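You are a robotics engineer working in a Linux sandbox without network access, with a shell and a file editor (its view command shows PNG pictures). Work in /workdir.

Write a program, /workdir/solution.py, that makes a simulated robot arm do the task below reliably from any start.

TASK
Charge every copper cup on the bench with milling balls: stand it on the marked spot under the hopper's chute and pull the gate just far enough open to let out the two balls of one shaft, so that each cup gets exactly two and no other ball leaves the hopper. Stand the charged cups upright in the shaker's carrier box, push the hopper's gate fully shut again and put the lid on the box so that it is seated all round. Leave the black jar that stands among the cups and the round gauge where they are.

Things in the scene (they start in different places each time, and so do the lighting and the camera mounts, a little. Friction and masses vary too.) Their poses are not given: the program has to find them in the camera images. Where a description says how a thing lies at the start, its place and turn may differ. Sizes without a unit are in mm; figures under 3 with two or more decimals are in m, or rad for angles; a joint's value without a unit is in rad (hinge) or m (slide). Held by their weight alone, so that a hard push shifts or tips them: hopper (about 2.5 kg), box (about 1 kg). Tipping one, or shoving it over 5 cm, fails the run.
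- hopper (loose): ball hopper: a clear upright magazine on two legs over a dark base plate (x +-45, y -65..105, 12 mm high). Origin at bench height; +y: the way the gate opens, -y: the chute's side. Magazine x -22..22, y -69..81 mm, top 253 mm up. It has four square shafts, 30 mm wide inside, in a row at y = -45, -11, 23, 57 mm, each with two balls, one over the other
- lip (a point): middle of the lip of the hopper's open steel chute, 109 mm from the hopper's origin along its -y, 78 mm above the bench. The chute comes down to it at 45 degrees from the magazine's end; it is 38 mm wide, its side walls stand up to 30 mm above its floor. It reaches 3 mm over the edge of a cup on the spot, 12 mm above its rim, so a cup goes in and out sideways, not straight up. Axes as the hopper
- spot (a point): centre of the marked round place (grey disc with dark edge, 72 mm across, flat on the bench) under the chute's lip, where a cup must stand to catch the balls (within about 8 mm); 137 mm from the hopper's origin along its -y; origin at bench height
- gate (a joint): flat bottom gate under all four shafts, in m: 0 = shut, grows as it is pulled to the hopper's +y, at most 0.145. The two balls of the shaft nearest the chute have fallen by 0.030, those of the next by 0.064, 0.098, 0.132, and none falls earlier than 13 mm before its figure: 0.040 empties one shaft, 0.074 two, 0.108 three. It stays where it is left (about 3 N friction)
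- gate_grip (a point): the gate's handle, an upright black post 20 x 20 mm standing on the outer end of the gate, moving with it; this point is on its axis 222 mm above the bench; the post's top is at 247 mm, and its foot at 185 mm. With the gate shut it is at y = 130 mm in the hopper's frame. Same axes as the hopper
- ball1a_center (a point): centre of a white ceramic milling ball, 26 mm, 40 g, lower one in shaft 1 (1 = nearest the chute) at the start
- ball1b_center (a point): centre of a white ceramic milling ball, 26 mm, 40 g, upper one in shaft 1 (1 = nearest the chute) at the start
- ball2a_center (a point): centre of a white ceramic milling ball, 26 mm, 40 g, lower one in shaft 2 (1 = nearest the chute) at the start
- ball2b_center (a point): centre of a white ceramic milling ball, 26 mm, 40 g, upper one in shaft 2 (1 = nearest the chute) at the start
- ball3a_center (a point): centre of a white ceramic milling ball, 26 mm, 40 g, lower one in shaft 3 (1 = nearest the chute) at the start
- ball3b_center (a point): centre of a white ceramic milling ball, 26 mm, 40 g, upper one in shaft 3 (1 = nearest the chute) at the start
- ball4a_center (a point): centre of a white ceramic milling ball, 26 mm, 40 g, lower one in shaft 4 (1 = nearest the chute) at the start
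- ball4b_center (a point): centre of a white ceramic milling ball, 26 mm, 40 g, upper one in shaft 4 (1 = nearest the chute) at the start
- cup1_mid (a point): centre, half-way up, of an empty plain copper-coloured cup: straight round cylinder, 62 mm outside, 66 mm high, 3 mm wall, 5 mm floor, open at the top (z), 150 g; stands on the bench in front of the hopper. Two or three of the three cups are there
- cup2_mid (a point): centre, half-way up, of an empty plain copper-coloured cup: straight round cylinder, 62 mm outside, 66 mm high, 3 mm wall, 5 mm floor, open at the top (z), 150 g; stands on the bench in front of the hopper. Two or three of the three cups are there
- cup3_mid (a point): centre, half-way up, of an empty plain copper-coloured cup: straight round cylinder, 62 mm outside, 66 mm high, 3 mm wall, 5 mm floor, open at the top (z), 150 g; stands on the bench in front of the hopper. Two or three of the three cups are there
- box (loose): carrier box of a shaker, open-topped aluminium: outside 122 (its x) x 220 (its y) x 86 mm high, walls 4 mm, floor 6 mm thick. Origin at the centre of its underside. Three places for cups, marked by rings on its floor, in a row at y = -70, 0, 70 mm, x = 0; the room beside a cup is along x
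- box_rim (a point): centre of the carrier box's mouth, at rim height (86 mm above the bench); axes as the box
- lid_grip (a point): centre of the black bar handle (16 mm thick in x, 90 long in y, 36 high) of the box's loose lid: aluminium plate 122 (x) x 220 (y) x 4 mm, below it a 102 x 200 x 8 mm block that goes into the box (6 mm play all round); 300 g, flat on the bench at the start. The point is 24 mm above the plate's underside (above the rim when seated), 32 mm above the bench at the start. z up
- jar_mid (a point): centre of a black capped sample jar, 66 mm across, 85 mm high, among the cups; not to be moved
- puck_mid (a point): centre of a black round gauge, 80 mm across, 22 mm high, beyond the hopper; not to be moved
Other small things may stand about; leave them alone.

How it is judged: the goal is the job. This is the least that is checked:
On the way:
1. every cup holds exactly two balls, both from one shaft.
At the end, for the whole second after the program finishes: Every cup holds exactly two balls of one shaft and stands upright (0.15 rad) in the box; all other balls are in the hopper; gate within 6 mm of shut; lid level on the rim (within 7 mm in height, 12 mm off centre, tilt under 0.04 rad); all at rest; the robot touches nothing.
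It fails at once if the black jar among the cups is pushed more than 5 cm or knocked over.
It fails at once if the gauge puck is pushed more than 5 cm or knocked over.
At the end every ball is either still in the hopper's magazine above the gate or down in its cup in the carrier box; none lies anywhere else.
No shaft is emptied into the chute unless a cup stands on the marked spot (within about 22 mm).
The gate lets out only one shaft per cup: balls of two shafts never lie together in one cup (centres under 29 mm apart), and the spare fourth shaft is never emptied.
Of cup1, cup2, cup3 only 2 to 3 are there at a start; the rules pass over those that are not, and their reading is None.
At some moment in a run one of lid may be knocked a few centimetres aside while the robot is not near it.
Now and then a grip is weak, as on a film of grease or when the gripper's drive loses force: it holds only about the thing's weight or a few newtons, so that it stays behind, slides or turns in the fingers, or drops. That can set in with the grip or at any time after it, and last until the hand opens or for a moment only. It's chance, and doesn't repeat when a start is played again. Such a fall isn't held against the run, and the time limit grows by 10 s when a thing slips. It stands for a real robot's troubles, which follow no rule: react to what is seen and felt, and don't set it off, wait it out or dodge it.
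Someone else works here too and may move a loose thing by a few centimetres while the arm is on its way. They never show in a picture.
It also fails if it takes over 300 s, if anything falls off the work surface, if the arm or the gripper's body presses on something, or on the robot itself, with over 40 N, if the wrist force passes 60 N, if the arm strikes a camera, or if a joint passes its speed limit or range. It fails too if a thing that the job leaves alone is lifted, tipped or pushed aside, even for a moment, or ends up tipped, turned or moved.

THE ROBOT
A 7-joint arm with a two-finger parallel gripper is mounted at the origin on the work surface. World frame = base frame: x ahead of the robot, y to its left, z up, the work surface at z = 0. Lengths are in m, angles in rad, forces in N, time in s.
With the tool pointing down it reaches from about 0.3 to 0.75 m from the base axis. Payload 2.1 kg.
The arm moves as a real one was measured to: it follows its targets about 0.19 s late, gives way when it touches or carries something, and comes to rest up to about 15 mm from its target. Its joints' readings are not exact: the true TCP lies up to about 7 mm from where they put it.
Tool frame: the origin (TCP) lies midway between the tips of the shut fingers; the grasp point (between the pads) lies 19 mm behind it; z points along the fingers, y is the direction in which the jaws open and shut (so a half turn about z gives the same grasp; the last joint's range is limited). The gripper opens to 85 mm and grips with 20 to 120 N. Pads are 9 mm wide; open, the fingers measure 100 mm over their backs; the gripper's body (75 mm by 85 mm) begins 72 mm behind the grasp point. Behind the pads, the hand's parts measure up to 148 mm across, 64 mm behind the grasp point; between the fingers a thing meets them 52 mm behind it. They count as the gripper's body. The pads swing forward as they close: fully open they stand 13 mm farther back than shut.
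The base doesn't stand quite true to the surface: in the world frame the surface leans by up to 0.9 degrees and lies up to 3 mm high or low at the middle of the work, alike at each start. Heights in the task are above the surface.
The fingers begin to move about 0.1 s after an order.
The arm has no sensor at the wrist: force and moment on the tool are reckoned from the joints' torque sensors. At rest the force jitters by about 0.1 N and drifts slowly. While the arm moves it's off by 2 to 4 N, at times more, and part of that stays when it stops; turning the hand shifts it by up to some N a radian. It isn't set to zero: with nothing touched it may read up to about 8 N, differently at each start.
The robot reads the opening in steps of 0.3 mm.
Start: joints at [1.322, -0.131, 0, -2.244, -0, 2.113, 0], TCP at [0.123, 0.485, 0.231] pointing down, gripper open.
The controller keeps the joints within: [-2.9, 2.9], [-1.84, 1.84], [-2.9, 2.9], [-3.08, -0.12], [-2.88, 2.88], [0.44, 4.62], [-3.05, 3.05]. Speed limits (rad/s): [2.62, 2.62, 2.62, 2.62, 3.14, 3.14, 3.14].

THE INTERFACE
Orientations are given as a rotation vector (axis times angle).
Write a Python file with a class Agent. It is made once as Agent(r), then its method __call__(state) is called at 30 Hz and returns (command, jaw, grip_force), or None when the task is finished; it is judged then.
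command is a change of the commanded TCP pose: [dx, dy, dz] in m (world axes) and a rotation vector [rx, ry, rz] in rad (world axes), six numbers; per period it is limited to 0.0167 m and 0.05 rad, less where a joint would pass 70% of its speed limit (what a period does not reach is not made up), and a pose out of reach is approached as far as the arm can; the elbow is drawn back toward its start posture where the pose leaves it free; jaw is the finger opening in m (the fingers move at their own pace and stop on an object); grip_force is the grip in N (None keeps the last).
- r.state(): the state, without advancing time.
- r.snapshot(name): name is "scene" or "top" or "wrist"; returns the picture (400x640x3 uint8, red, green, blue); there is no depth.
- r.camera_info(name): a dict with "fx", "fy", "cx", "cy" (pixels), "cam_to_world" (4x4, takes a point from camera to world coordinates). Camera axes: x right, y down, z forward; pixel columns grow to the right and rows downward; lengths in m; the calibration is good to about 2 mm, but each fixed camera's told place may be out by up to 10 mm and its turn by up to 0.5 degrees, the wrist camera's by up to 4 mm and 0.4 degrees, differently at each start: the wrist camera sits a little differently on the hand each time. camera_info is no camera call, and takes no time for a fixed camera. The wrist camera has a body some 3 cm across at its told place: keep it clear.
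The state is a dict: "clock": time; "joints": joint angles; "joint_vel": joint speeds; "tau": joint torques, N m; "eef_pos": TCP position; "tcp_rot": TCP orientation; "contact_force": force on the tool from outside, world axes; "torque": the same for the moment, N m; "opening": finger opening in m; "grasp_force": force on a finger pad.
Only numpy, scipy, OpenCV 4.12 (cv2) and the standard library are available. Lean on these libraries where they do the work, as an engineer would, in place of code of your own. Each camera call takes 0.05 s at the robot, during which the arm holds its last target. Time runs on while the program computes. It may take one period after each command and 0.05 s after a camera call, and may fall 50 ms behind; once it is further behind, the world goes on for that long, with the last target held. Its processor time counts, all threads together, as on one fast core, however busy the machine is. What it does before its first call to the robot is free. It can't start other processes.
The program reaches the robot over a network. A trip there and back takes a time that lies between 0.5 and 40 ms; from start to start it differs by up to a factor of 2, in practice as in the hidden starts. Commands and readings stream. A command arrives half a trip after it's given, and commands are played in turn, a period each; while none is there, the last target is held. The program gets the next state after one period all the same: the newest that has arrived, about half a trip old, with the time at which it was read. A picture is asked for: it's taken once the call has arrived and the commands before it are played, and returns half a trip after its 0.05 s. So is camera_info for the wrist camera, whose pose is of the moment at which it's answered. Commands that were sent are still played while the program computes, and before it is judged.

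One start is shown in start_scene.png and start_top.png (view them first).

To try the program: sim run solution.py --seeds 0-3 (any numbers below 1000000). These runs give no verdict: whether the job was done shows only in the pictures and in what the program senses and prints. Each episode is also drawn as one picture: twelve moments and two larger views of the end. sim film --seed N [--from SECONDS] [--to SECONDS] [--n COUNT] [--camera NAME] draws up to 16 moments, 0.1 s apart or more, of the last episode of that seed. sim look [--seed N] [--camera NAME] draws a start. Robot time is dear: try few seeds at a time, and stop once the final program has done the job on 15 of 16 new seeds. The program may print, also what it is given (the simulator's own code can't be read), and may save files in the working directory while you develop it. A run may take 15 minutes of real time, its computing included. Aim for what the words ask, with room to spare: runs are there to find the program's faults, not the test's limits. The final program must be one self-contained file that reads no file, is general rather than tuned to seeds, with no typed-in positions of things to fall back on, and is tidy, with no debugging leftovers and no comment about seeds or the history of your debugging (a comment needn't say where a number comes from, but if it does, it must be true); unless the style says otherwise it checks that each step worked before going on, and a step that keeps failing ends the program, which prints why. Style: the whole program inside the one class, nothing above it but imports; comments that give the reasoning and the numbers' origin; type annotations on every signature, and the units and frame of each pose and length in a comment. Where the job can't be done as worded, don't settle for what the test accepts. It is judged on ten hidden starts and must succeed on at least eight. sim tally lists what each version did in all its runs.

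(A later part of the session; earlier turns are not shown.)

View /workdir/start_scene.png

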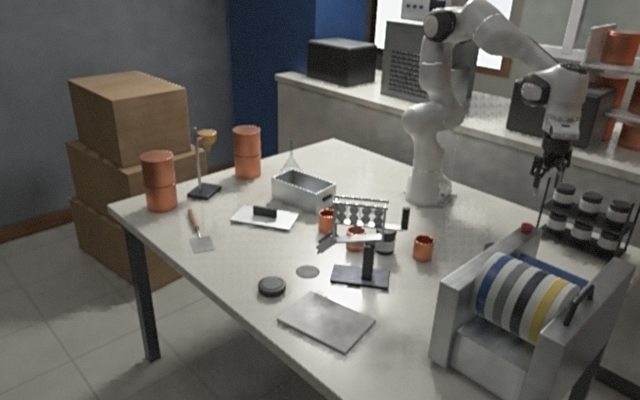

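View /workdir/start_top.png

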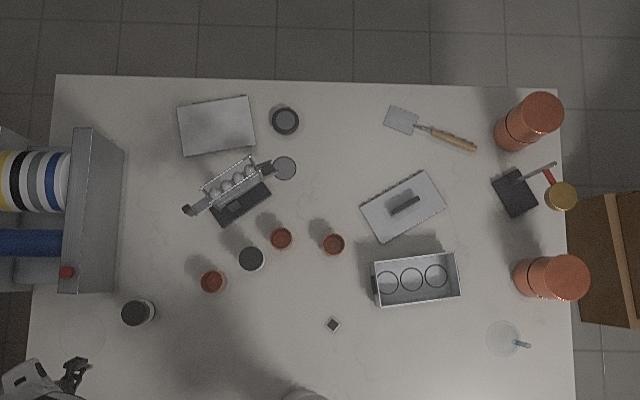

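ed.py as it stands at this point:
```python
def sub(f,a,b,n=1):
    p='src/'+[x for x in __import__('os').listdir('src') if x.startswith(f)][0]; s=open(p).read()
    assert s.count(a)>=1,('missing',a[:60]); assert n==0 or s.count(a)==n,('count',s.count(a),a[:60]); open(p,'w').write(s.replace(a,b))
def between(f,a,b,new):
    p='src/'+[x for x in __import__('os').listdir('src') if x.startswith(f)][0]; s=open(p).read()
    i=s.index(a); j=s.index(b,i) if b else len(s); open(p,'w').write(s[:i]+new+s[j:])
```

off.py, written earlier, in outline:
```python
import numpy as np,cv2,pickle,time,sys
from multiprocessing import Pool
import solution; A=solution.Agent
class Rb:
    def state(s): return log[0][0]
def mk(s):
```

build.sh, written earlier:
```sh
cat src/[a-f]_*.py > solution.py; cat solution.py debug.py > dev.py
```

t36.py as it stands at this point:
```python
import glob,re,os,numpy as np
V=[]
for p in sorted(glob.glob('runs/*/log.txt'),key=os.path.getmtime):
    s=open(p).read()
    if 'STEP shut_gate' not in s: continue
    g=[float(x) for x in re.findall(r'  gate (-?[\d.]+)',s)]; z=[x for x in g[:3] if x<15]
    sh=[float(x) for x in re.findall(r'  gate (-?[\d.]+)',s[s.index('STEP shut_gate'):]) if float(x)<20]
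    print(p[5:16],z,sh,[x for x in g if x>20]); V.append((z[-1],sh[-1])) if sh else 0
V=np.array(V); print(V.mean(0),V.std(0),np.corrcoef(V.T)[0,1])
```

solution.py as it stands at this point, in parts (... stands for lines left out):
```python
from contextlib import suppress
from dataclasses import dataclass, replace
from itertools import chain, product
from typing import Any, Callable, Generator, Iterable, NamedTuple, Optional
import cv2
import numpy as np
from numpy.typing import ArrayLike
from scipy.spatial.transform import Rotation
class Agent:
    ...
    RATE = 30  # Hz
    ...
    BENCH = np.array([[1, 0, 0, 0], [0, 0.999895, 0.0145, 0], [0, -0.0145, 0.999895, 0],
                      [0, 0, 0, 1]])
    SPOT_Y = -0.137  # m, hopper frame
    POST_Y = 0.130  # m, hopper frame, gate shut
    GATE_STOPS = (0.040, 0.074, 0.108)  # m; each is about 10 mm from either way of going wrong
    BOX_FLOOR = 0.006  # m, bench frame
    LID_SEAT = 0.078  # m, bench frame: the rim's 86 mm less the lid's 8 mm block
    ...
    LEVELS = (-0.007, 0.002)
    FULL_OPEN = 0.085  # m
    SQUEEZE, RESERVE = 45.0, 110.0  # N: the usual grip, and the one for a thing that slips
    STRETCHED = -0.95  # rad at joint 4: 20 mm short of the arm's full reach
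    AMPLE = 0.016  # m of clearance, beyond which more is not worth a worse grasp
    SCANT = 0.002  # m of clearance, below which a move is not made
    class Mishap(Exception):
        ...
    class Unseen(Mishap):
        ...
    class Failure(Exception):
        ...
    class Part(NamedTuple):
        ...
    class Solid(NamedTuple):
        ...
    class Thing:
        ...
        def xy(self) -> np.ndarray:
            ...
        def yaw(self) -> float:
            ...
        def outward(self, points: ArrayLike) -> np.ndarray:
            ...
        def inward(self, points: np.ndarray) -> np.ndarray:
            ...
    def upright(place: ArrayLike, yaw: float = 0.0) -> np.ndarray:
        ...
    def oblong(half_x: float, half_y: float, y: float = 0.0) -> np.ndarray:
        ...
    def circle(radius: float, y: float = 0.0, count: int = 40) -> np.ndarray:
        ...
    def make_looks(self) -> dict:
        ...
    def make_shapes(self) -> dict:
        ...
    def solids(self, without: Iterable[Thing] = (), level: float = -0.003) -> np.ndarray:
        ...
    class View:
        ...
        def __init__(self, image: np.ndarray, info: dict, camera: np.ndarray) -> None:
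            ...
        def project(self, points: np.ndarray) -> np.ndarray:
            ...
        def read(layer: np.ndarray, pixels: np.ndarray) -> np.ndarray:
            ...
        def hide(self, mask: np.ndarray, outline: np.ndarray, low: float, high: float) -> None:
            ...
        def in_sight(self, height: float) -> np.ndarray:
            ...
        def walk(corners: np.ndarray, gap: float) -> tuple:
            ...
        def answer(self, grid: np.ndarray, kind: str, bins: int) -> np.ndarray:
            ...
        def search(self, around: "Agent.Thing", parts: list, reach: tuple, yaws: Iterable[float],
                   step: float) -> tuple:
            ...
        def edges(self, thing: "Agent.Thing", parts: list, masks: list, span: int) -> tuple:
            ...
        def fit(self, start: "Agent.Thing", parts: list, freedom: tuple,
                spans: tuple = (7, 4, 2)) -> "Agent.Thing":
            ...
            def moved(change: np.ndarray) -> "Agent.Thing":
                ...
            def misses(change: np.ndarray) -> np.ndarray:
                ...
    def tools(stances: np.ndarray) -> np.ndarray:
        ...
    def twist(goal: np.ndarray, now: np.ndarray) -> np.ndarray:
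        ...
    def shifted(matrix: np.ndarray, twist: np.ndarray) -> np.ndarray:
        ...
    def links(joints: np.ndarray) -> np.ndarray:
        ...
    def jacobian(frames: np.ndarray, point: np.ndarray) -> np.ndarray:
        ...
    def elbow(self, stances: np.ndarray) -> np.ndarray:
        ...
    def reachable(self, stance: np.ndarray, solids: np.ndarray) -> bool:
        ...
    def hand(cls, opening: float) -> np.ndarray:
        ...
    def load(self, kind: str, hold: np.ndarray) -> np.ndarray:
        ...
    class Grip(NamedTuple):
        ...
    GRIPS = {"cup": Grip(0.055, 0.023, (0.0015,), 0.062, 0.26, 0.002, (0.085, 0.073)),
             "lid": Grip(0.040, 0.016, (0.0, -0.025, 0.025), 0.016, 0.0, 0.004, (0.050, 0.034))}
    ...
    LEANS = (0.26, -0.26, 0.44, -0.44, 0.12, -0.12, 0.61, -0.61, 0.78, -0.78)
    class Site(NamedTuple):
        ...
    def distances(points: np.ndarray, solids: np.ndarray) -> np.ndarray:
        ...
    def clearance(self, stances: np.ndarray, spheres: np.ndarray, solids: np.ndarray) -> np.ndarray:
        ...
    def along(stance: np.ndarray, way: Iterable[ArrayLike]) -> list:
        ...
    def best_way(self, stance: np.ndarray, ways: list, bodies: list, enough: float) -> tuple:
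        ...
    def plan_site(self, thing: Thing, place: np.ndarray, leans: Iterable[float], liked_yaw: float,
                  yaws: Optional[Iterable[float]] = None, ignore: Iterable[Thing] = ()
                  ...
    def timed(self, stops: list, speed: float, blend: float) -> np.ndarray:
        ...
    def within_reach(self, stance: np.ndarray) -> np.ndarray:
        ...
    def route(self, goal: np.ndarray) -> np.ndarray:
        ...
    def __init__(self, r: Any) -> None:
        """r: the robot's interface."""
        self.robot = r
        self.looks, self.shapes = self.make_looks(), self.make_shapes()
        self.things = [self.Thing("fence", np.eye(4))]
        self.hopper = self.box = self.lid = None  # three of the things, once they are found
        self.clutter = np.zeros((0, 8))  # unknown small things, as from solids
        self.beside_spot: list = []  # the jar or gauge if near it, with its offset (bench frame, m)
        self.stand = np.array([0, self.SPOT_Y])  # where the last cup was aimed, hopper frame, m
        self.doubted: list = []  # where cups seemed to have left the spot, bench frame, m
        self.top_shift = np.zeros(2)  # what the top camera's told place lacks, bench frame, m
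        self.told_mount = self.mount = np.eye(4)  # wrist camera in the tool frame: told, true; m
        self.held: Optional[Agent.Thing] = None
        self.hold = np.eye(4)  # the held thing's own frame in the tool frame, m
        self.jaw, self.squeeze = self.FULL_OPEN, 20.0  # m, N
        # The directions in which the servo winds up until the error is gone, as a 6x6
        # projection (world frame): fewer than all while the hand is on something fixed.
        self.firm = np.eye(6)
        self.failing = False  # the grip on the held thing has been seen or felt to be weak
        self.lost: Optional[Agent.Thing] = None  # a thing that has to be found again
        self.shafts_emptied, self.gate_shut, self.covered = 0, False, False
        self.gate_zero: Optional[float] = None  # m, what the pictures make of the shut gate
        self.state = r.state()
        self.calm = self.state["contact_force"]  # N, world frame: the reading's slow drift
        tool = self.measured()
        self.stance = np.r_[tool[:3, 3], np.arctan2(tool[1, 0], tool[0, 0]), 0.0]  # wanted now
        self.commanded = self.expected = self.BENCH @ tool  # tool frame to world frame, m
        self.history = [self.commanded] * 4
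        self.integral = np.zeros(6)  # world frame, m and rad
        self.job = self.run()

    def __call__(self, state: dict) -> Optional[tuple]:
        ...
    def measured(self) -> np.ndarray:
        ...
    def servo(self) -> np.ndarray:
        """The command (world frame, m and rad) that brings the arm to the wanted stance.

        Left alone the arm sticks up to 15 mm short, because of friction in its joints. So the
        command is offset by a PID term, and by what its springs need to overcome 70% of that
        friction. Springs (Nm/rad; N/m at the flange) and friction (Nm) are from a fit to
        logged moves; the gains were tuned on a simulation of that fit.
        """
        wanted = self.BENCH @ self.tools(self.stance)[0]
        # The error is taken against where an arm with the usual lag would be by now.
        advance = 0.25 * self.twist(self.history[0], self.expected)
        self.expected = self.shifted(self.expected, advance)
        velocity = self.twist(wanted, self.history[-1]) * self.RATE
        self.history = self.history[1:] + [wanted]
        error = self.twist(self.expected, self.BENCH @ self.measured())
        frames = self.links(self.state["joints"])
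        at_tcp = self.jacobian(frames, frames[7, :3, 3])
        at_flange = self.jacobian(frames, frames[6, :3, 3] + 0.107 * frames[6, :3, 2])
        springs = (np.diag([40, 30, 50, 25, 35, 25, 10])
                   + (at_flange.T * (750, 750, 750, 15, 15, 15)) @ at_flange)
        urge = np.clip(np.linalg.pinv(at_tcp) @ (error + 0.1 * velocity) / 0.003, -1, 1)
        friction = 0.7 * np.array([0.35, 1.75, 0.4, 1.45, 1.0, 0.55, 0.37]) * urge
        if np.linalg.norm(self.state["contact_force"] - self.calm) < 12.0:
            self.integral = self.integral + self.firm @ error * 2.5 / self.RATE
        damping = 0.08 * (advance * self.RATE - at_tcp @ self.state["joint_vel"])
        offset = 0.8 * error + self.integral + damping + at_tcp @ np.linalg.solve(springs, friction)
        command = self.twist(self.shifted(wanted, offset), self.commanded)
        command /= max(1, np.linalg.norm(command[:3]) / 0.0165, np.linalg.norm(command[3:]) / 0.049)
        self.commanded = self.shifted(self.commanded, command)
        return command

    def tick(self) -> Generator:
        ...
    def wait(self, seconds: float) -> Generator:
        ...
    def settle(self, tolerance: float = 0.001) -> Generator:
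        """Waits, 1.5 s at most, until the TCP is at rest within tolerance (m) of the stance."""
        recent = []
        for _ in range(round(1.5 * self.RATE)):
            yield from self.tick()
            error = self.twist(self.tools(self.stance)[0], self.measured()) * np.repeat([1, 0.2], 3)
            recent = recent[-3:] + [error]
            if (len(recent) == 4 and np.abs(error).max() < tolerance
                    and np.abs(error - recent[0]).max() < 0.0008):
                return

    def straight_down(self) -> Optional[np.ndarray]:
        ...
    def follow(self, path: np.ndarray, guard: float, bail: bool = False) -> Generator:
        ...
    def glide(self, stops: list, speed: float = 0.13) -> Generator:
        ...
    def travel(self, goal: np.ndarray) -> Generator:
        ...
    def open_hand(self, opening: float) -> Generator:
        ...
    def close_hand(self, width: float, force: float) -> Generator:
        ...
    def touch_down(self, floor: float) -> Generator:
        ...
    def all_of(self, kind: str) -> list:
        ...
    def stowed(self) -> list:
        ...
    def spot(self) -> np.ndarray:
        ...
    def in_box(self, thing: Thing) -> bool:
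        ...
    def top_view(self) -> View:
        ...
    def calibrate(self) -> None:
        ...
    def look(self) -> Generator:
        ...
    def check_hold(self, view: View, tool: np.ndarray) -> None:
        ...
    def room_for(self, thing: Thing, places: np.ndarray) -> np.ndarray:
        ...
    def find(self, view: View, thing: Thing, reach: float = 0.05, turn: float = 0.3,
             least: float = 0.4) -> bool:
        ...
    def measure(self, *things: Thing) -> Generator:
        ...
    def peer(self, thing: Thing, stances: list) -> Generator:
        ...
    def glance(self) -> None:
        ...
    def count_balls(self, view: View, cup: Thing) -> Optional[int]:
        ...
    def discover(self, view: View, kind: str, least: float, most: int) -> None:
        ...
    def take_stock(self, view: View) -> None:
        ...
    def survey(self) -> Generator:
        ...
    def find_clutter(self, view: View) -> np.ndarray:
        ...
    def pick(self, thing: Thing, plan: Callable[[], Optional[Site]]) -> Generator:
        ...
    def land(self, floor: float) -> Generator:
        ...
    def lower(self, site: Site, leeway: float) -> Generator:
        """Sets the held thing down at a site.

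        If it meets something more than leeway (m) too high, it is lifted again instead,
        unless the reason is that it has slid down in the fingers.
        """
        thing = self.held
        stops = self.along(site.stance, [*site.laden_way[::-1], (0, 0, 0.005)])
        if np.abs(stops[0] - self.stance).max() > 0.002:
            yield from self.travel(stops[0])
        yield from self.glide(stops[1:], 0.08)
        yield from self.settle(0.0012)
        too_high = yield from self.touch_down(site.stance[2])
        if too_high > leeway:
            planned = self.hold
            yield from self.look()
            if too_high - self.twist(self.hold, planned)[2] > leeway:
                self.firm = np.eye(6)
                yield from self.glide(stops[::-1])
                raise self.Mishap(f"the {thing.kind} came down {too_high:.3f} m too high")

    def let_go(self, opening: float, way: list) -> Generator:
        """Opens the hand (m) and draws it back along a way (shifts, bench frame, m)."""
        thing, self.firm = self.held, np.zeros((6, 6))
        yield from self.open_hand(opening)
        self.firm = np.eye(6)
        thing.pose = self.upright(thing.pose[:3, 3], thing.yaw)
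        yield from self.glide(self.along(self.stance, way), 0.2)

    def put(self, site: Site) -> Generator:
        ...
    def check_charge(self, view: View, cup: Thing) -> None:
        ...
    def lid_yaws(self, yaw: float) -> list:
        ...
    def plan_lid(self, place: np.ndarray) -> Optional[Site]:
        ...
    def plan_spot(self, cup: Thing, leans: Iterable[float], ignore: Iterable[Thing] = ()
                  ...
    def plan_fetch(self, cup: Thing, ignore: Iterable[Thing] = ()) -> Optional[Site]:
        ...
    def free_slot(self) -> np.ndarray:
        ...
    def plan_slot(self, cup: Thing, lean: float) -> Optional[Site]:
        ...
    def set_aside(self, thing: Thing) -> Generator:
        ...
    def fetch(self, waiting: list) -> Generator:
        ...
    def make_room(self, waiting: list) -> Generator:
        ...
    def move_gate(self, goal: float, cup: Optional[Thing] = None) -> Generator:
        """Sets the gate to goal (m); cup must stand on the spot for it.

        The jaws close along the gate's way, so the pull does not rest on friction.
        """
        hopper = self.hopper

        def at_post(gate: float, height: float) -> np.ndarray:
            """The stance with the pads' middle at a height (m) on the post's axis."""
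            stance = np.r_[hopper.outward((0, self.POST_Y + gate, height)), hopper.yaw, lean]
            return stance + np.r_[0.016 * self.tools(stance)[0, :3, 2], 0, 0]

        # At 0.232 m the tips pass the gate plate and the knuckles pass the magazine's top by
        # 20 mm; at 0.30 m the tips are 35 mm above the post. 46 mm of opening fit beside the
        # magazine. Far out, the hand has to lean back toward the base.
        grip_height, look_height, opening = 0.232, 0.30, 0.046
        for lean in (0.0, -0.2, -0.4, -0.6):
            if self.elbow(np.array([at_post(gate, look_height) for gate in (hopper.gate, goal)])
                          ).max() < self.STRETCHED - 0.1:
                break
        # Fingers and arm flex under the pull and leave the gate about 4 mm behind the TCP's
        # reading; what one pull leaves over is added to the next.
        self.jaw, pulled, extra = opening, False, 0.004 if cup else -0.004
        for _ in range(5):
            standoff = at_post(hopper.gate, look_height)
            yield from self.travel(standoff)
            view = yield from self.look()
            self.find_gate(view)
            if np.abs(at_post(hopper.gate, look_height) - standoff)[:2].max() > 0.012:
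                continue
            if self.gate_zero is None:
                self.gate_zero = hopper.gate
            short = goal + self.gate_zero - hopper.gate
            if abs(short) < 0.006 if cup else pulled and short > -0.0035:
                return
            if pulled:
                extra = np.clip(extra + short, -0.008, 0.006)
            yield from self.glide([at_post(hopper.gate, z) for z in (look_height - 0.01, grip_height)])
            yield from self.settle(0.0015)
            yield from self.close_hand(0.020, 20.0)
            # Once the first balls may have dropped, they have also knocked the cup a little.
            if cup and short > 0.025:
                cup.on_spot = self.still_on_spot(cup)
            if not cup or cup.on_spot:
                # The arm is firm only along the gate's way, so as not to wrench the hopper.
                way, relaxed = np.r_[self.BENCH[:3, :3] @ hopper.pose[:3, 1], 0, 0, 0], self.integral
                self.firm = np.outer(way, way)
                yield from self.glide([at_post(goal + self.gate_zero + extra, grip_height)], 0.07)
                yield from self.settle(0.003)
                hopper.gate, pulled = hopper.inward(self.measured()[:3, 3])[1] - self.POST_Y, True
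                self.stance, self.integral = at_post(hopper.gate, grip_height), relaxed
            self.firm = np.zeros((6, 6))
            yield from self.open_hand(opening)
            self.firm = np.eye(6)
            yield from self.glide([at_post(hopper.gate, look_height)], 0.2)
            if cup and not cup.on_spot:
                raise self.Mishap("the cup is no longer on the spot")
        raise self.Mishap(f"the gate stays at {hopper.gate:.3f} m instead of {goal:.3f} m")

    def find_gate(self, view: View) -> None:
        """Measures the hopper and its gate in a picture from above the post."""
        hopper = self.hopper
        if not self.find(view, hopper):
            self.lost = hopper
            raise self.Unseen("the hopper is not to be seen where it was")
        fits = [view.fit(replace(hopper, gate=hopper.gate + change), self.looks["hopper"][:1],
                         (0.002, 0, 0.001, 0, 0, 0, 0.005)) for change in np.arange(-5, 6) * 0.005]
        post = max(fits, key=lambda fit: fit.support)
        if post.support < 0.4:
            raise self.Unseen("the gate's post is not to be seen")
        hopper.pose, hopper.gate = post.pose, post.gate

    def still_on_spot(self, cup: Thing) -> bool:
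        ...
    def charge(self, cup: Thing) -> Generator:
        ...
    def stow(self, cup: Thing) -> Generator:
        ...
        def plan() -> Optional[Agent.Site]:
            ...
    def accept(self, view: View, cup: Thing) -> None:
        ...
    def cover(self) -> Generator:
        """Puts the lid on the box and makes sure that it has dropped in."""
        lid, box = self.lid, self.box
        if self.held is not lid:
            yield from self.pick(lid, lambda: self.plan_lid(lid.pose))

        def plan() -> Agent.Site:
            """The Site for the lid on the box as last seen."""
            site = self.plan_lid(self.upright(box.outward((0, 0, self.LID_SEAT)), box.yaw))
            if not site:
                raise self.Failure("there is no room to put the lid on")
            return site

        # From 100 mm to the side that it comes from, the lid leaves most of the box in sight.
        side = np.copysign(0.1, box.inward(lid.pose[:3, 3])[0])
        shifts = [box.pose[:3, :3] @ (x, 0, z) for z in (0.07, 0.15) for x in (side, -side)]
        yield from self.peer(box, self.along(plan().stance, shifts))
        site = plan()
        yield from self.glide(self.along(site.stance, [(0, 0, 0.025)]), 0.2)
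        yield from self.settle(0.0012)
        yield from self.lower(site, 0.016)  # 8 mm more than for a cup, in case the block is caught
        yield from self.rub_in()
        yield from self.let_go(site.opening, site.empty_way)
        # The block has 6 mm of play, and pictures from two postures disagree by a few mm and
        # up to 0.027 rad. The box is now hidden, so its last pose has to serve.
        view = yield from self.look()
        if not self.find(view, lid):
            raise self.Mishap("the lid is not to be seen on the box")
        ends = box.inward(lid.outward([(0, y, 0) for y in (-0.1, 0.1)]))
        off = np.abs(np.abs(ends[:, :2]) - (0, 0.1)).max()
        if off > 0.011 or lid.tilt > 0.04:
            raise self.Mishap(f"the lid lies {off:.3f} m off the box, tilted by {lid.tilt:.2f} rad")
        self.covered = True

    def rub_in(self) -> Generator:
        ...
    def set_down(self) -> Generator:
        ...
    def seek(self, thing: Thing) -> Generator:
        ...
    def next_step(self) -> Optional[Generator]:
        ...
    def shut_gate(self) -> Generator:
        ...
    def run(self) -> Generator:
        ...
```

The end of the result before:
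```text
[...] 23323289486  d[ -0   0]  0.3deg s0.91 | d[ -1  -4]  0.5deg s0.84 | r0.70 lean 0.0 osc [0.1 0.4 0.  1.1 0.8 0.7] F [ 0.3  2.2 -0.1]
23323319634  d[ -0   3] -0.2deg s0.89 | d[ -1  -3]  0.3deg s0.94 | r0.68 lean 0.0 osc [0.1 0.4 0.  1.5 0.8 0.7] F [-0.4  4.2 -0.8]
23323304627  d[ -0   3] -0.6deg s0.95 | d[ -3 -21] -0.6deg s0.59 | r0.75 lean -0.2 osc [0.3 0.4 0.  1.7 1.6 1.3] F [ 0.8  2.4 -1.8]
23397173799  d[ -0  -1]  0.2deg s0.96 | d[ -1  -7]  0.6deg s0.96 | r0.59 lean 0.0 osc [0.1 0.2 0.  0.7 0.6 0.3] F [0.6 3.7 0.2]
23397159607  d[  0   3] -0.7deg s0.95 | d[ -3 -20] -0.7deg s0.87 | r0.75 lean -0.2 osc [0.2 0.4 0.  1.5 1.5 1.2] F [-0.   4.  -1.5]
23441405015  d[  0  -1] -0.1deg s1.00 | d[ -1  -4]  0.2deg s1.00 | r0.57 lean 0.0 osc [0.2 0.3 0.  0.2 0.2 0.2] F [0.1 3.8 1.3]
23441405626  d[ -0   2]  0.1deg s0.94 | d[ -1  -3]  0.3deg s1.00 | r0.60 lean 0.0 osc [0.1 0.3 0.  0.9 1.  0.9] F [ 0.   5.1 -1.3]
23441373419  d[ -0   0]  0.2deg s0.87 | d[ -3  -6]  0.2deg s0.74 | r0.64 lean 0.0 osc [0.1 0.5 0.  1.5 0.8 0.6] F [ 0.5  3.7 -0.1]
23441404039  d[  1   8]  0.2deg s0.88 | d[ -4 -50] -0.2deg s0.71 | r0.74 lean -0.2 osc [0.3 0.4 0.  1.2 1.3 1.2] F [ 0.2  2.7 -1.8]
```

```bash
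cd /workdir && cat > exp.py <<'E'

_D=Agent
class Agent(_D):
    calmmode=False
    def servo(self):
        if not self.calmmode: return super().servo()
        wanted = self.BENCH @ self.tools(self.stance)[0]
        advance = 0.25 * self.twist(self.history[0], self.expected)
        self.expected = self.shifted(self.expected, advance)
        velocity = self.twist(wanted, self.history[-1]) * self.RATE
        self.history = self.history[1:] + [wanted]
        error = self.firm @ self.twist(self.expected, self.BENCH @ self.measured())
        frames = self.links(self.state["joints"])
        at_tcp = self.jacobian(frames, frames[7, :3, 3])
        at_flange = self.jacobian(frames, frames[6, :3, 3] + 0.107 * frames[6, :3, 2])
        springs = (np.diag([40, 30, 50, 25, 35, 25, 10]) + (at_flange.T * (750, 750, 750, 15, 15, 15)) @ at_flange)
        urge = np.clip(np.linalg.pinv(at_tcp) @ (error + 0.1 * velocity) / 0.003, -1, 1)
        friction = 0.7 * np.array([0.35, 1.75, 0.4, 1.45, 1.0, 0.55, 0.37]) * urge
        self.integral = self.integral + error * 2.5 / self.RATE
        damping = 0.08 * self.firm @ (advance * self.RATE - at_tcp @ self.state["joint_vel"])
        offset = 0.8 * error + self.integral + damping + at_tcp @ np.linalg.solve(springs, friction)
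        command = self.twist(self.shifted(wanted, offset), self.commanded)
        command /= max(1, np.linalg.norm(command[:3]) / 0.0165, np.linalg.norm(command[3:]) / 0.049)
        self.commanded = self.shifted(self.commanded, command)
        return command
    def gauge(s):
        v=s.top_view(); h=s.hopper; keep=h.pose.copy(),h.gate
        v.solids=s.solids(); best=None
        for dy in np.arange(-.06,.061,.006):
            f=v.fit(replace(h,pose=s.p0@s.upright((0,dy,0))),s.looks['hopper'][1:],(.004,.006,0,0,0,.02,0))
            if not best or f.support>best.support: best=f
        return best
    def stroke(s,goal,mode):
        h=s.hopper
        def at(g,z):
            st=np.r_[h.outward((0,s.POST_Y+g,z)),h.yaw,s.lean]; return st+np.r_[0.016*s.tools(st)[0,:3,2],0,0]
        s.jaw=.046
        for _ in range(2):
            yield from s.travel(at(h.gate,.3)); v=yield from s.look(); s.gate_view(v)
        g0=h.gate; y0=h.pose.copy(); loose='loose' in mode; z=.232+.004*loose
        yield from s.glide([at(h.gate,q) for q in (.29,z)]); yield from s.settle(.0015)
        sign=np.sign(goal-g0); extra=sign*.004
        if loose:
            yield from s.open_hand(.028); extra+=sign*.004
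        else: yield from s.close_hand(.02,20.)
        f0=np.r_[s.state['contact_force'],s.state['torque']]
        way,relaxed=np.r_[s.BENCH[:3,:3]@h.pose[:3,1],0,0,0],s.integral; s.firm=np.outer(way,way); s.calmmode='calm' in mode
        path=s.timed([at(goal+extra,z-.009*loose)],.07,0); F=[]
        for i,st in enumerate(path):
            if 'press' in mode: st=np.r_[st[:2],s.measured()[2,3]-.004*min(1,i/8),st[3:]]
            s.stance=st; yield from s.tick(); F.append(np.r_[s.state['contact_force'],s.state['torque'],1e3*(s.measured()[2,3]-path[i][2])]-np.r_[f0,0])
        yield from s.settle(.005)
        s.calmmode=False; h.gate=h.inward(s.measured()[:3,3])[1]-s.POST_Y-sign*.004*loose; s.stance,s.integral=at(h.gate,z-.009*loose),relaxed
        s.firm=np.zeros((6,6)); yield from s.open_hand(.046); s.firm=np.eye(6)
        yield from s.glide([at(h.gate,.3)],.2); v=yield from s.look(); s.gate_view(v)
        F=np.array(F)[len(F)//4:]; R=h.pose[:3,:3]
        print('%-18s %.0f->%.0f got %.1f  hopper d %s  F %s T %s dz %.1f sup %.2f'%(mode,g0*1e3,goal*1e3,h.gate*1e3,((np.linalg.inv(y0)@h.pose)[:2,3]*1e3).round(1),(F[:,:3]@R).mean(0).round(1),(F[:,3:6]@R).mean(0).round(2),F[-1,6],h.support))
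    def gate_view(s,v):
        h=s.hopper; v.solids=s.solids(); parts=s.looks['hopper']; fits=[]
        for dy in np.arange(-.06,.0301,.006):
            fits.append(v.fit(replace(h,pose=h.pose@s.upright((0,dy,0)),gate=h.gate-dy),parts[1:],(.004,.005,.004,0,0,.02,0)))
        b=max(fits,key=lambda f:f.support); h.pose,h.gate=s.upright(b.pose[:3,3],b.yaw),h.gate+(np.linalg.inv(b.pose)@h.pose)[1,3]
        s.find_gate(v)
    def run(s):
        yield from s.survey(); s.lean=-.2
        for mode in ('clamp press','loose','clamp press calm','loose calm','clamp'):
            for goal in (.108,.004):
                try: yield from s.stroke(goal,mode)
                except s.Mishap as m: print(mode,m); s.firm=np.eye(6); s.calmmode=False; yield from s.open_hand(.046)
E
cat dev.py exp.py > devS.py; sim run devS.py --seeds 111,109 2>&1 | tail -40
```

```text
seed 111: ran (100.32 s, 15.58 s of it while the program computed)
  peaks (forces smoothed over 0.04 s; joint_speed as a share of its limit): {'wrist_N': 6.16, 'joint_speed': 0.26}; upsets: ['lid knocked at 26.1 s']
  printed:
    DIR /workdir/runs/23611383521
    clamp press        -1->108 got 111.0  hopper d [-0.5  0.6]  F [ 1.1 -4.3  3. ] T [-1.18 -0.19 -0.23] dz 2.2 sup 0.93
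    clamp press        111->4 got 0.6  hopper d [-2.8 -2.1]  F [-0.1  4.1  3.6] T [0.54 0.09 0.17] dz -2.2 sup 0.77
    loose              -1->108 got 108.9  hopper d [-2.3  2.4]  F [-0.4 -4.9  2.4] T [-0.76 -0.15 -0.15] dz 2.6 sup 0.93
    loose              108->4 got 2.2  hopper d [-0.9 -4.9]  F [1.5 4.4 2.2] T [0.77 0.08 0.18] dz 3.0 sup 0.79
    clamp press calm   -0->108 got 111.9  hopper d [-1.8 -1.4]  F [ 0.6 -3.8  1.6] T [-1.16 -0.28 -0.25] dz 1.1 sup 0.93
    clamp press calm   111->4 got -1.9  hopper d [2.  0.4]  F [1.4 2.1 1.6] T [0.65 0.07 0.31] dz -1.1 sup 0.74
    loose calm         -0->108 got 109.5  hopper d [-0.8  1.3]  F [ 0.5 -4.3  2.4] T [-0.82 -0.02 -0.12] dz 4.9 sup 0.94
    loose calm         108->4 got 1.1  hopper d [-1.3 -4.8]  F [-0.5  3.8  2.2] T [ 0.78 -0.04  0.15] dz 6.2 sup 0.81
    clamp              -0->108 got 109.0  hopper d [-0.9  2.1]  F [-0.1 -5.4 -0.1] T [-0.88 -0.31 -0.28] dz 1.7 sup 0.89
    clamp              109->4 got 23.3  hopper d [ -4.  -26.5]  F [ 1.   3.6 -1.2] T [0.71 0.08 0.24] dz -0.9 sup 0.86
seed 109: ran (92.95 s, 7.12 s of it while the program computed)
  peaks (forces smoothed over 0.04 s; joint_speed as a share of its limit): {'wrist_N': 6.65, 'joint_speed': 0.23}
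  printed:
    DIR /workdir/runs/23611375523
    clamp press        -1->108 got 111.4  hopper d [-3.3 -1. ]  F [-1.8 -5.6  5.3] T [-1.15 -0.17 -0.11] dz 0.4 sup 0.94
    clamp press        112->4 got -0.0  hopper d [-0.2 -0.8]  F [-0.2  4.2  4.3] T [0.8  0.17 0.18] dz -1.9 sup 0.96
    loose              -1->108 got 110.0  hopper d [-2.2 -0.3]  F [-1.4 -2.5  1.8] T [-1.12  0.12 -0.01] dz 2.8 sup 0.95
    loose              109->4 got -0.6  hopper d [ 0.5 -1. ]  F [-1.2  4.4  1.7] T [ 0.85 -0.03  0.49] dz 3.1 sup 0.95
    clamp press calm   -1->108 got 110.6  hopper d [-3.3 -0.7]  F [-1.6 -4.7  1.5] T [-1.45  0.03  0.  ] dz 0.3 sup 0.95
    clamp press calm   110->4 got -0.4  hopper d [ 1.  -0.2]  F [-0.5  1.6  2.2] T [0.82 0.26 0.11] dz -1.9 sup 0.96
    loose calm         -1->108 got 109.6  hopper d [-2.   1.1]  F [ 0.7 -4.2  1.2] T [-1.22  0.07 -0.45] dz 5.1 sup 0.94
    loose calm         110->4 got -0.3  hopper d [ 1.5 -0.9]  F [-0.5  4.8  0.6] T [0.77 0.17 0.28] dz 5.8 sup 0.94
    clamp              -1->108 got 110.9  hopper d [-3.4 -1. ]  F [-1.4 -5.1  0.4] T [-1.09  0.01 -0.07] dz 0.6 sup 0.94
    clamp              110->4 got -0.0  hopper d [-0.2 -2. ]  F [ 0.4  2.2 -0.8] T [ 0.99 -0.15  0.38] dz -1.8 sup 0.95
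seed 109 drawn, picture: /workdir/pics/film_66_109.png
seed 111 drawn, picture: /workdir/pics/film_66_111.png
2 run
```

```bash
cd /workdir && cat > p20.py <<'E'
from ed import *
# servo: directions that are steered at all
sub('d','''        # The directions in which the servo winds up until the error is gone, as a 6x6
        # projection (world frame): fewer than all while the hand is on something fixed.
        self.firm = np.eye(6)
''','''        # The directions in which the servo corrects errors at all, and those in which it winds
        # up until they are gone, as 6x6 projections (world frame): fewer than all while the
        # hand is on something fixed.
        self.steered = self.firm = np.eye(6)
''')
sub('d','''        self.gate_zero: Optional[float] = None  # m, what the pictures make of the shut gate
''','')
sub('d','''        error = self.twist(self.expected, self.BENCH @ self.measured())
''','''        error = self.steered @ self.twist(self.expected, self.BENCH @ self.measured())
''')
sub('d','''damping = 0.08 * (advance * self.RATE - at_tcp''','''damping = 0.08 * self.steered @ (advance * self.RATE - at_tcp''')
sub('f','''        self.firm = np.eye(6)
        if self.held and self.state["opening"] <''','''        self.steered = self.firm = np.eye(6)
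        if self.held and self.state["opening"] <''')
sub('f','''        # Fingers and arm flex under the pull and leave the gate about 4 mm behind the TCP's
        # reading; what one pull leaves over is added to the next.
        self.jaw, pulled, extra = opening, False, 0.004 if cup else -0.004
''','''        # Fingers and arm flex under the pull and leave the gate about 3 mm behind the TCP's
        # reading; what one pull leaves over is added to the next.
        self.jaw, pulled, extra = opening, False, 0.003 if cup else -0.003
''')
sub('f','''            if self.gate_zero is None:
                self.gate_zero = hopper.gate
            short = goal + self.gate_zero - hopper.gate
''','''            short = goal - hopper.gate
''')
between('f','''                # The arm is firm only along the gate's way''','''            self.firm = np.zeros((6, 6))
            yield from self.open_hand(opening)''','''                # The bench may hold the hopper little better than the hopper holds its gate, and
                # then a hand that rocks or lifts it takes it along. So the arm is steered only
                # along the gate's way, and bears down with a few N by aiming 8 mm low.
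                way, relaxed = np.r_[self.BENCH[:3, :3] @ hopper.pose[:3, 1], 0, 0, 0], self.integral
                self.steered = self.firm = np.outer(way, way)
                stops = ((hopper.gate, 0.008), (goal + extra, 0.008), (goal + extra, 0.0))
                yield from self.glide([at_post(gate, grip_height - low) for gate, low in stops], 0.07)
                yield from self.settle(0.003)
                hopper.gate, pulled = hopper.inward(self.measured()[:3, 3])[1] - self.POST_Y, True
                self.stance, self.integral = at_post(hopper.gate, grip_height), relaxed
''')
sub('f','''            yield from self.open_hand(opening)
            self.firm = np.eye(6)
''','''            yield from self.open_hand(opening)
            self.steered = self.firm = np.eye(6)
''')
sub('f','''        hopper = self.hopper
        if not self.find(view, hopper):
            self.lost = hopper
''','''        hopper = self.hopper
        # The post stays where the hand left it even if the hopper has slid instead of its gate,
        # so the base is sought on its own along the gate's way.
        view.solids = self.solids()
        bases = [view.fit(replace(hopper, pose=hopper.pose @ self.upright((0, slide, 0))),
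                          self.looks["hopper"][1:], (0.004, 0.005, 0.004, 0, 0, 0.02, 0))
                 for slide in np.arange(-10, 11) * 0.006]
        base = max(bases, key=lambda fit: fit.support)
        if base.support > 0.5:
            hopper.pose, hopper.gate = base.pose, hopper.gate + base.inward(hopper.pose[:3, 3])[1]
        if not self.find(view, hopper, least=0.5):
            self.lost = hopper
''')
sub('f','''        # From 100 mm to the side that it comes from, the lid leaves most of the box in sight.
        side = np.copysign(0.1, box.inward(lid.pose[:3, 3])[0])
        shifts = [box.pose[:3, :3] @ (x, 0, z) for z in (0.07, 0.15) for x in (side, -side)]
        yield from self.peer(box, self.along(plan().stance, shifts))
''','''        # From 100 mm to one side, the lid leaves the box's far half in sight. There an error in
        # height passes for one across the box, which cancels with a look from the other side.
        side, poses = np.copysign(0.1, box.inward(lid.pose[:3, 3])[0]), []
        for x in (side, -side):
            with suppress(self.Unseen):
                shifts = [box.pose[:3, :3] @ (x, 0, z) for z in (0.07, 0.15)]
                yield from self.peer(box, self.along(plan().stance, shifts))
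                poses.append(box.pose)
        if not poses:
            raise self.Unseen("the box is not to be seen past the lid")
        box.pose = self.shifted(poses[0], self.twist(poses[-1], poses[0]) / 2)
''')
sub('d','''            error = self.twist(self.tools(self.stance)[0], self.measured()) * np.repeat([1, 0.2], 3)
''','''            error = self.steered @ self.twist(self.BENCH @ self.tools(self.stance)[0],
                                              self.BENCH @ self.measured()) * np.repeat([1, 0.2], 3)
''')
E
python3 p20.py && sh build.sh && cat > t38.py <<'E'
from off import *
import glob,os,re
def job(d):
    L=open(d+'/log.txt').read().split('\n'); o=[]; a=A(Rb()); T=0
    for i,l in enumerate(L):
        if '  gate ' not in l: continue
        m=re.search(r'find (\d+) hopper True \[([^\]]*)\] d \[([^\]]*)\] yaw (\S+) g (\S+) sup (\S+)',L[i-1])
        f=open(f'{d}/{m[1]}.pkl','rb'); im,info,cam,op=pickle.load(f); t=pickle.load(f); v=A.View(im,info,cam); v.clear=np.unpackbits(t[6]).reshape(400,640); v.tcp=(cam@np.array([.011,.116,.146,1]))[:3]
        p=np.array(m[2].split(),float)-np.array(m[3].split(),float)
        a.hopper=h=A.Thing('hopper',A.upright(p/1e3,np.radians(float(m[4]))),float(m[5])/1e3); a.box=A.Thing('box',A.upright((5,5,0)))
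        other=t[5][(t[5][:,7]>0)]
        a.things=[h]; a.solids=lambda w=(),level=0: np.vstack([A.solids(a,w),other])
        t0=time.process_time()
        try: a.find_gate(v); o.append('%s>%.1f(%s>%.2f)'%(l.split()[2],h.gate*1e3,m[6][1:],h.support))
        except a.Mishap as e: o.append('%s>X(%s)'%(l.split()[2],m[6]))
        T=max(T,time.process_time()-t0)
    return o and d[5:]+' %.2fs '%T+' '.join(o)
if __name__=='__main__':
    for o in Pool(4).map(job,[os.path.dirname(p) for p in sorted(glob.glob('runs/*/log.txt'),key=os.path.getmtime)[:-2]]):
        if o: print(o)
E
OMP_NUM_THREADS=1 python3 t38.py
```

```text
225801780 0.88s 2.2>2.7(0.44,>0.78) 37.0>36.0(0.83,>0.86) 35.2>33.7(0.85,>0.86) 35.6>34.6(0.8,>0.87) 34.3>33.2(0.81,>0.87) 35.9>34.3(0.75,>0.82) 35.8>35.0(0.78,>0.85)
226204848 0.52s 2.1>2.0(0.26,>0.82) 37.6>36.6(0.85,>0.84) 38.1>38.6(0.3,>0.84) 69.5>67.8(0.85,>0.85) 70.5>69.0(0.82,>0.85) 69.9>68.0(0.82,>0.85) 70.4>68.4(0.81,>0.86) 70.4>68.2(0.7,>0.87) 69.9>68.4(0.84,>0.85) 70.3>68.6(0.84,>0.87) 70.1>68.8(0.85,>0.87) 70.3>68.8(0.84,>0.86) 70.8>69.0(0.7,>0.87) 69.8>68.1(0.85,>0.87) 70.5>69.2(0.81,>0.82) 70.3>68.8(0.86,>0.87) 70.1>68.7(0.83,>0.86) 70.8>68.9(0.69,>0.87) 69.6>68.2(0.83,>0.85) 70.3>68.7(0.84,>0.85) 70.2>68.7(0.84,>0.87) 70.4>68.8(0.84,>0.87)
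226432813 0.80s 1.1>0.6(0.65,>0.81) 40.9>38.9(0.66,>0.79) 40.3>38.9(0.52,>0.78) 75.1>75.7(0.71,>0.76) 75.2>X([0.19,) -3.9>0.7(0.52,>0.78)
226432711 0.32s 2.8>2.5(0.3,>0.84) 41.5>42.0(0.8,>0.80) 42.1>44.9(0.31,>0.80) 72.9>72.4(0.77,>0.85) 73.0>70.4(0.22,>0.84) -2.5>2.5(0.43,>0.79)
226877559 0.29s -0.7>2.3(.79>0.75) 42.8>44.5(.80>0.83)
226877811 0.90s -0.1>1.3(.84>0.81) 40.1>40.3(.80>0.80) 40.6>41.0(.80>0.79) 72.8>73.6(.81>0.80) 72.6>72.5(.84>0.82) -0.1>1.1(.76>0.83)
226877588 0.53s 1.5>2.6(.86>0.87) 42.2>42.3(.86>0.86) 42.3>42.8(.86>0.85) 74.8>73.5(.92>0.89) 74.4>78.6(.86>0.81) 108.2>107.2(.88>0.87) 107.2>108.5(.88>0.82) -0.3>1.7(.89>0.89)
226877879 0.28s -0.0>2.8(.95>0.93) 41.4>42.4(.88>0.87) 42.3>43.1(.88>0.90) 71.7>72.4(.88>0.85) 72.2>74.6(.87>0.84) 108.3>108.1(.88>0.87) 108.4>107.7(.92>0.93) -0.2>1.9(.84>0.82)
227665630 0.35s 0.6>2.5(.85>0.83) 42.9>44.0(.87>0.86) 41.6>46.5(.82>0.80) 75.6>77.1(.91>0.90)
227665553 0.36s 0.6>2.3(.78>0.83) 42.8>42.6(.84>0.85) 34.3>42.7(.69>0.95) 76.2>85.2(.89>0.87) 81.3>84.3(.98>0.89) 0.1>2.5(.95>0.89)
227665651 0.75s -0.9>-0.9(.77>0.78) 41.7>42.0(.82>0.82) 39.8>38.9(.79>0.80) 77.7>78.0(.79>0.80) 75.1>74.1(.75>0.73) 109.5>109.6(.76>0.75) 111.9>112.5(.83>0.78) -4.5>-3.7(.73>0.75)
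227665652 0.44s -0.1>2.5(.80>0.82) 43.4>44.5(.86>0.86) 43.8>44.5(.91>0.89) 75.3>74.6(.79>0.84) 74.7>76.9(.84>0.82) 110.0>110.3(.75>0.74) 108.9>114.0(.77>0.63) -6.3>0.1(.82>0.89)
228187172 0.30s -0.2>3.6(.84>0.76) 42.3>43.3(.77>0.78)
228187020 0.29s -1.0>0.7(.75>0.72) 42.1>42.7(.86>0.91)
228187181 0.61s 0.4>3.0(.81>0.79) 39.5>40.5(.82>0.83) 40.4>42.1(.77>0.71) 75.6>76.1(.80>0.79) 73.5>73.1(.79>0.79) -0.8>1.0(.73>0.78)
228675729 0.30s 0.3>0.9(.87>0.88) 42.9>43.8(.87>0.88) 42.8>42.8(.84>0.88) 75.0>74.8(.81>0.78) 73.3>73.2(.89>0.88) -0.2>0.6(.94>0.90)
228675732 0.42s 1.2>2.7(.80>0.79) 43.0>43.1(.82>0.83) 43.1>44.3(.82>0.83) 75.0>74.9(.95>0.95) 75.3>76.7(.88>0.85) 110.0>109.6(.88>0.88) 109.3>109.1(.80>0.80) 0.1>1.1(.85>0.82)
228676975 0.55s 1.0>5.0(.77>0.75) 44.0>45.2(.81>0.79) 43.1>44.9(.84>0.83) 75.0>75.2(.83>0.83) 72.2>X(0.41) 72.4>74.9(.76>0.90) 109.4>109.2(.90>0.89) 109.2>110.0(.80>0.81) -4.0>1.4(.90>0.89)
229356537 0.30s 0.7>1.5(.84>0.82) 41.1>40.5(.77>0.78) 40.0>38.7(.79>0.88) 73.9>70.7(.70>0.78) 71.7>72.3(.90>0.89) 2.0>4.2(.86>0.80)
229356595 0.52s 0.3>0.6(.79>0.79) 41.5>41.4(.81>0.81) 41.9>42.6(.81>0.78) 74.0>74.5(.85>0.83) 74.0>74.3(.91>0.92) -0.4>1.7(.87>0.86)
229356593 0.30s 0.1>1.9(.75>0.75) 42.4>42.6(.81>0.82) 41.4>42.8(.73>0.79) 74.0>73.6(.81>0.83) 71.9>72.7(.75>0.83) -2.4>3.9(.84>0.85)
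23075592355 0.26s 1.6>5.2(.81>0.80)
23075632416 0.25s -0.8>-0.6(.98>0.97) 41.5>41.7(.97>0.96) 41.4>41.9(.92>0.95) 74.4>74.3(.93>0.94) 73.7>73.9(.90>0.90) -2.2>-0.6(.94>0.93)
23075633336 0.49s -0.5>0.6(.83>0.83) 43.0>43.4(.84>0.84) 43.2>43.4(.81>0.78) 43.5>42.7(.79>0.81) 42.4>42.3(.81>0.83) 74.5>73.6(.79>0.84) 73.2>72.7(.84>0.85) 0.3>4.4(.85>0.79)
23133764957 0.26s 0.9>4.3(.78>0.79) 1.2>1.5(.82>0.82) 43.2>44.2(.82>0.81)
23133774487 0.30s 0.5>2.3(.79>0.75) 41.1>41.4(.80>0.79) 40.6>47.9(.76>0.75) 76.9>77.6(.85>0.85)
23133783410 0.28s -0.6>-0.0(.78>0.83) 42.6>43.5(.83>0.81) 43.0>44.1(.81>0.81) 73.6>73.8(.82>0.81) 71.9>72.4(.87>0.86) -0.3>0.3(.91>0.94)
23133759506 0.36s 1.5>3.3(.80>0.80) 2.9>3.2(.76>0.76) 3.1>2.7(.75>0.77) 42.7>42.3(.78>0.78) 41.6>41.9(.82>0.80) 76.0>75.9(.83>0.83) 75.5>76.5(.83>0.81) 108.8>108.4(.87>0.88) 108.1>107.9(.91>0.87) -0.3>1.7(.83>0.82)
23323289486 0.32s 1.9>5.2(.86>0.85) 42.6>42.2(.82>0.83) 42.4>42.3(.87>0.88) 78.1>76.5(.83>0.77) 74.2>73.3(.84>0.88) -0.2>1.5(.88>0.88)
23323319634 0.32s 0.3>1.4(.76>0.79) 42.1>45.7(.85>0.66) 42.0>42.9(.71>0.72) 71.8>71.7(.84>0.88) 71.8>72.0(.79>0.82) -0.8>0.9(.77>0.77)
23323304627 0.84s 0.2>5.0(.81>0.83) 41.0>41.3(.85>0.87) 40.3>50.5(.84>0.71) 74.0>74.2(.81>0.82) 73.5>71.9(.88>0.63) 72.2>71.9(.97>0.99) 108.9>108.5(.96>0.96) 108.4>108.2(.89>0.89) -2.4>17.0(.43>0.91)
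23323294220 0.38s 2.0>0.9(.79>0.60) 44.2>44.8(.83>0.82)
23397161636 0.29s 1.6>4.9(.83>0.77) 43.1>43.5(.87>0.86)
23397174810 0.29s 1.2>1.3(.65>0.66) 1.6>X(0.66) 0.7>0.5(.80>0.78) 42.1>41.3(.80>0.80)
23397173799 0.41s -0.1>1.9(.94>0.93) 42.5>42.9(.90>0.93) 42.5>43.1(.90>0.88) 74.8>75.4(.83>0.83) 74.6>75.5(.94>0.93) 108.5>108.7(.88>0.87) 107.9>107.9(.88>0.88) -1.2>0.5(.94>0.98)
23397159607 0.31s -0.0>2.6(.83>0.82) 40.7>41.0(.85>0.86) 40.6>41.4(.84>0.84) 74.0>73.3(.80>0.81) 72.0>72.5(.94>0.92) 107.8>107.1(.91>0.90) 106.4>106.0(.94>0.94) 8.3>9.7(.53>0.89) -2.2>-0.5(.88>0.89)
23441405015 0.30s 1.1>2.6(.82>0.79) 42.7>43.3(.84>0.84) 42.7>42.2(.85>0.52) 42.3>41.9(.87>0.87) 76.6>77.2(.86>0.85) 76.0>75.9(.95>0.95) -0.6>1.0(.86>0.83)
23441405626 0.64s 0.6>2.3(.80>0.55) 43.6>43.7(.83>0.83) 43.6>43.5(.79>0.80) 74.3>74.5(.94>0.89) 73.1>73.4(.79>0.80) -1.2>-0.3(.86>0.86)
23441373419 0.38s 1.2>X(0.72) 0.2>0.1(.74>0.77) 39.5>40.1(.83>0.83) 41.7>X(0.81) 39.8>39.5(.81>0.84) 74.3>73.4(.81>0.83) 74.3>X(0.82) 72.8>72.5(.84>0.85) 107.4>106.9(.78>0.80) 106.3>106.3(.80>0.80) -1.2>2.1(.74>0.75)
23441404039 0.36s 1.2>1.9(.80>0.84) 40.2>39.9(.81>0.80) 40.1>X(0.82) 72.7>71.9(.75>0.84) 71.0>71.3(.86>0.83) 106.3>106.7(.87>0.87) 107.0>106.5(.94>0.90) -5.7>X(0.43)
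23582450145 0.16s -0.6>0.1(.94>0.96)
23582448409 0.23s -1.3>-1.7(.95>0.96)
23582471257 0.31s -0.0>-1.1(.66>0.74)
```

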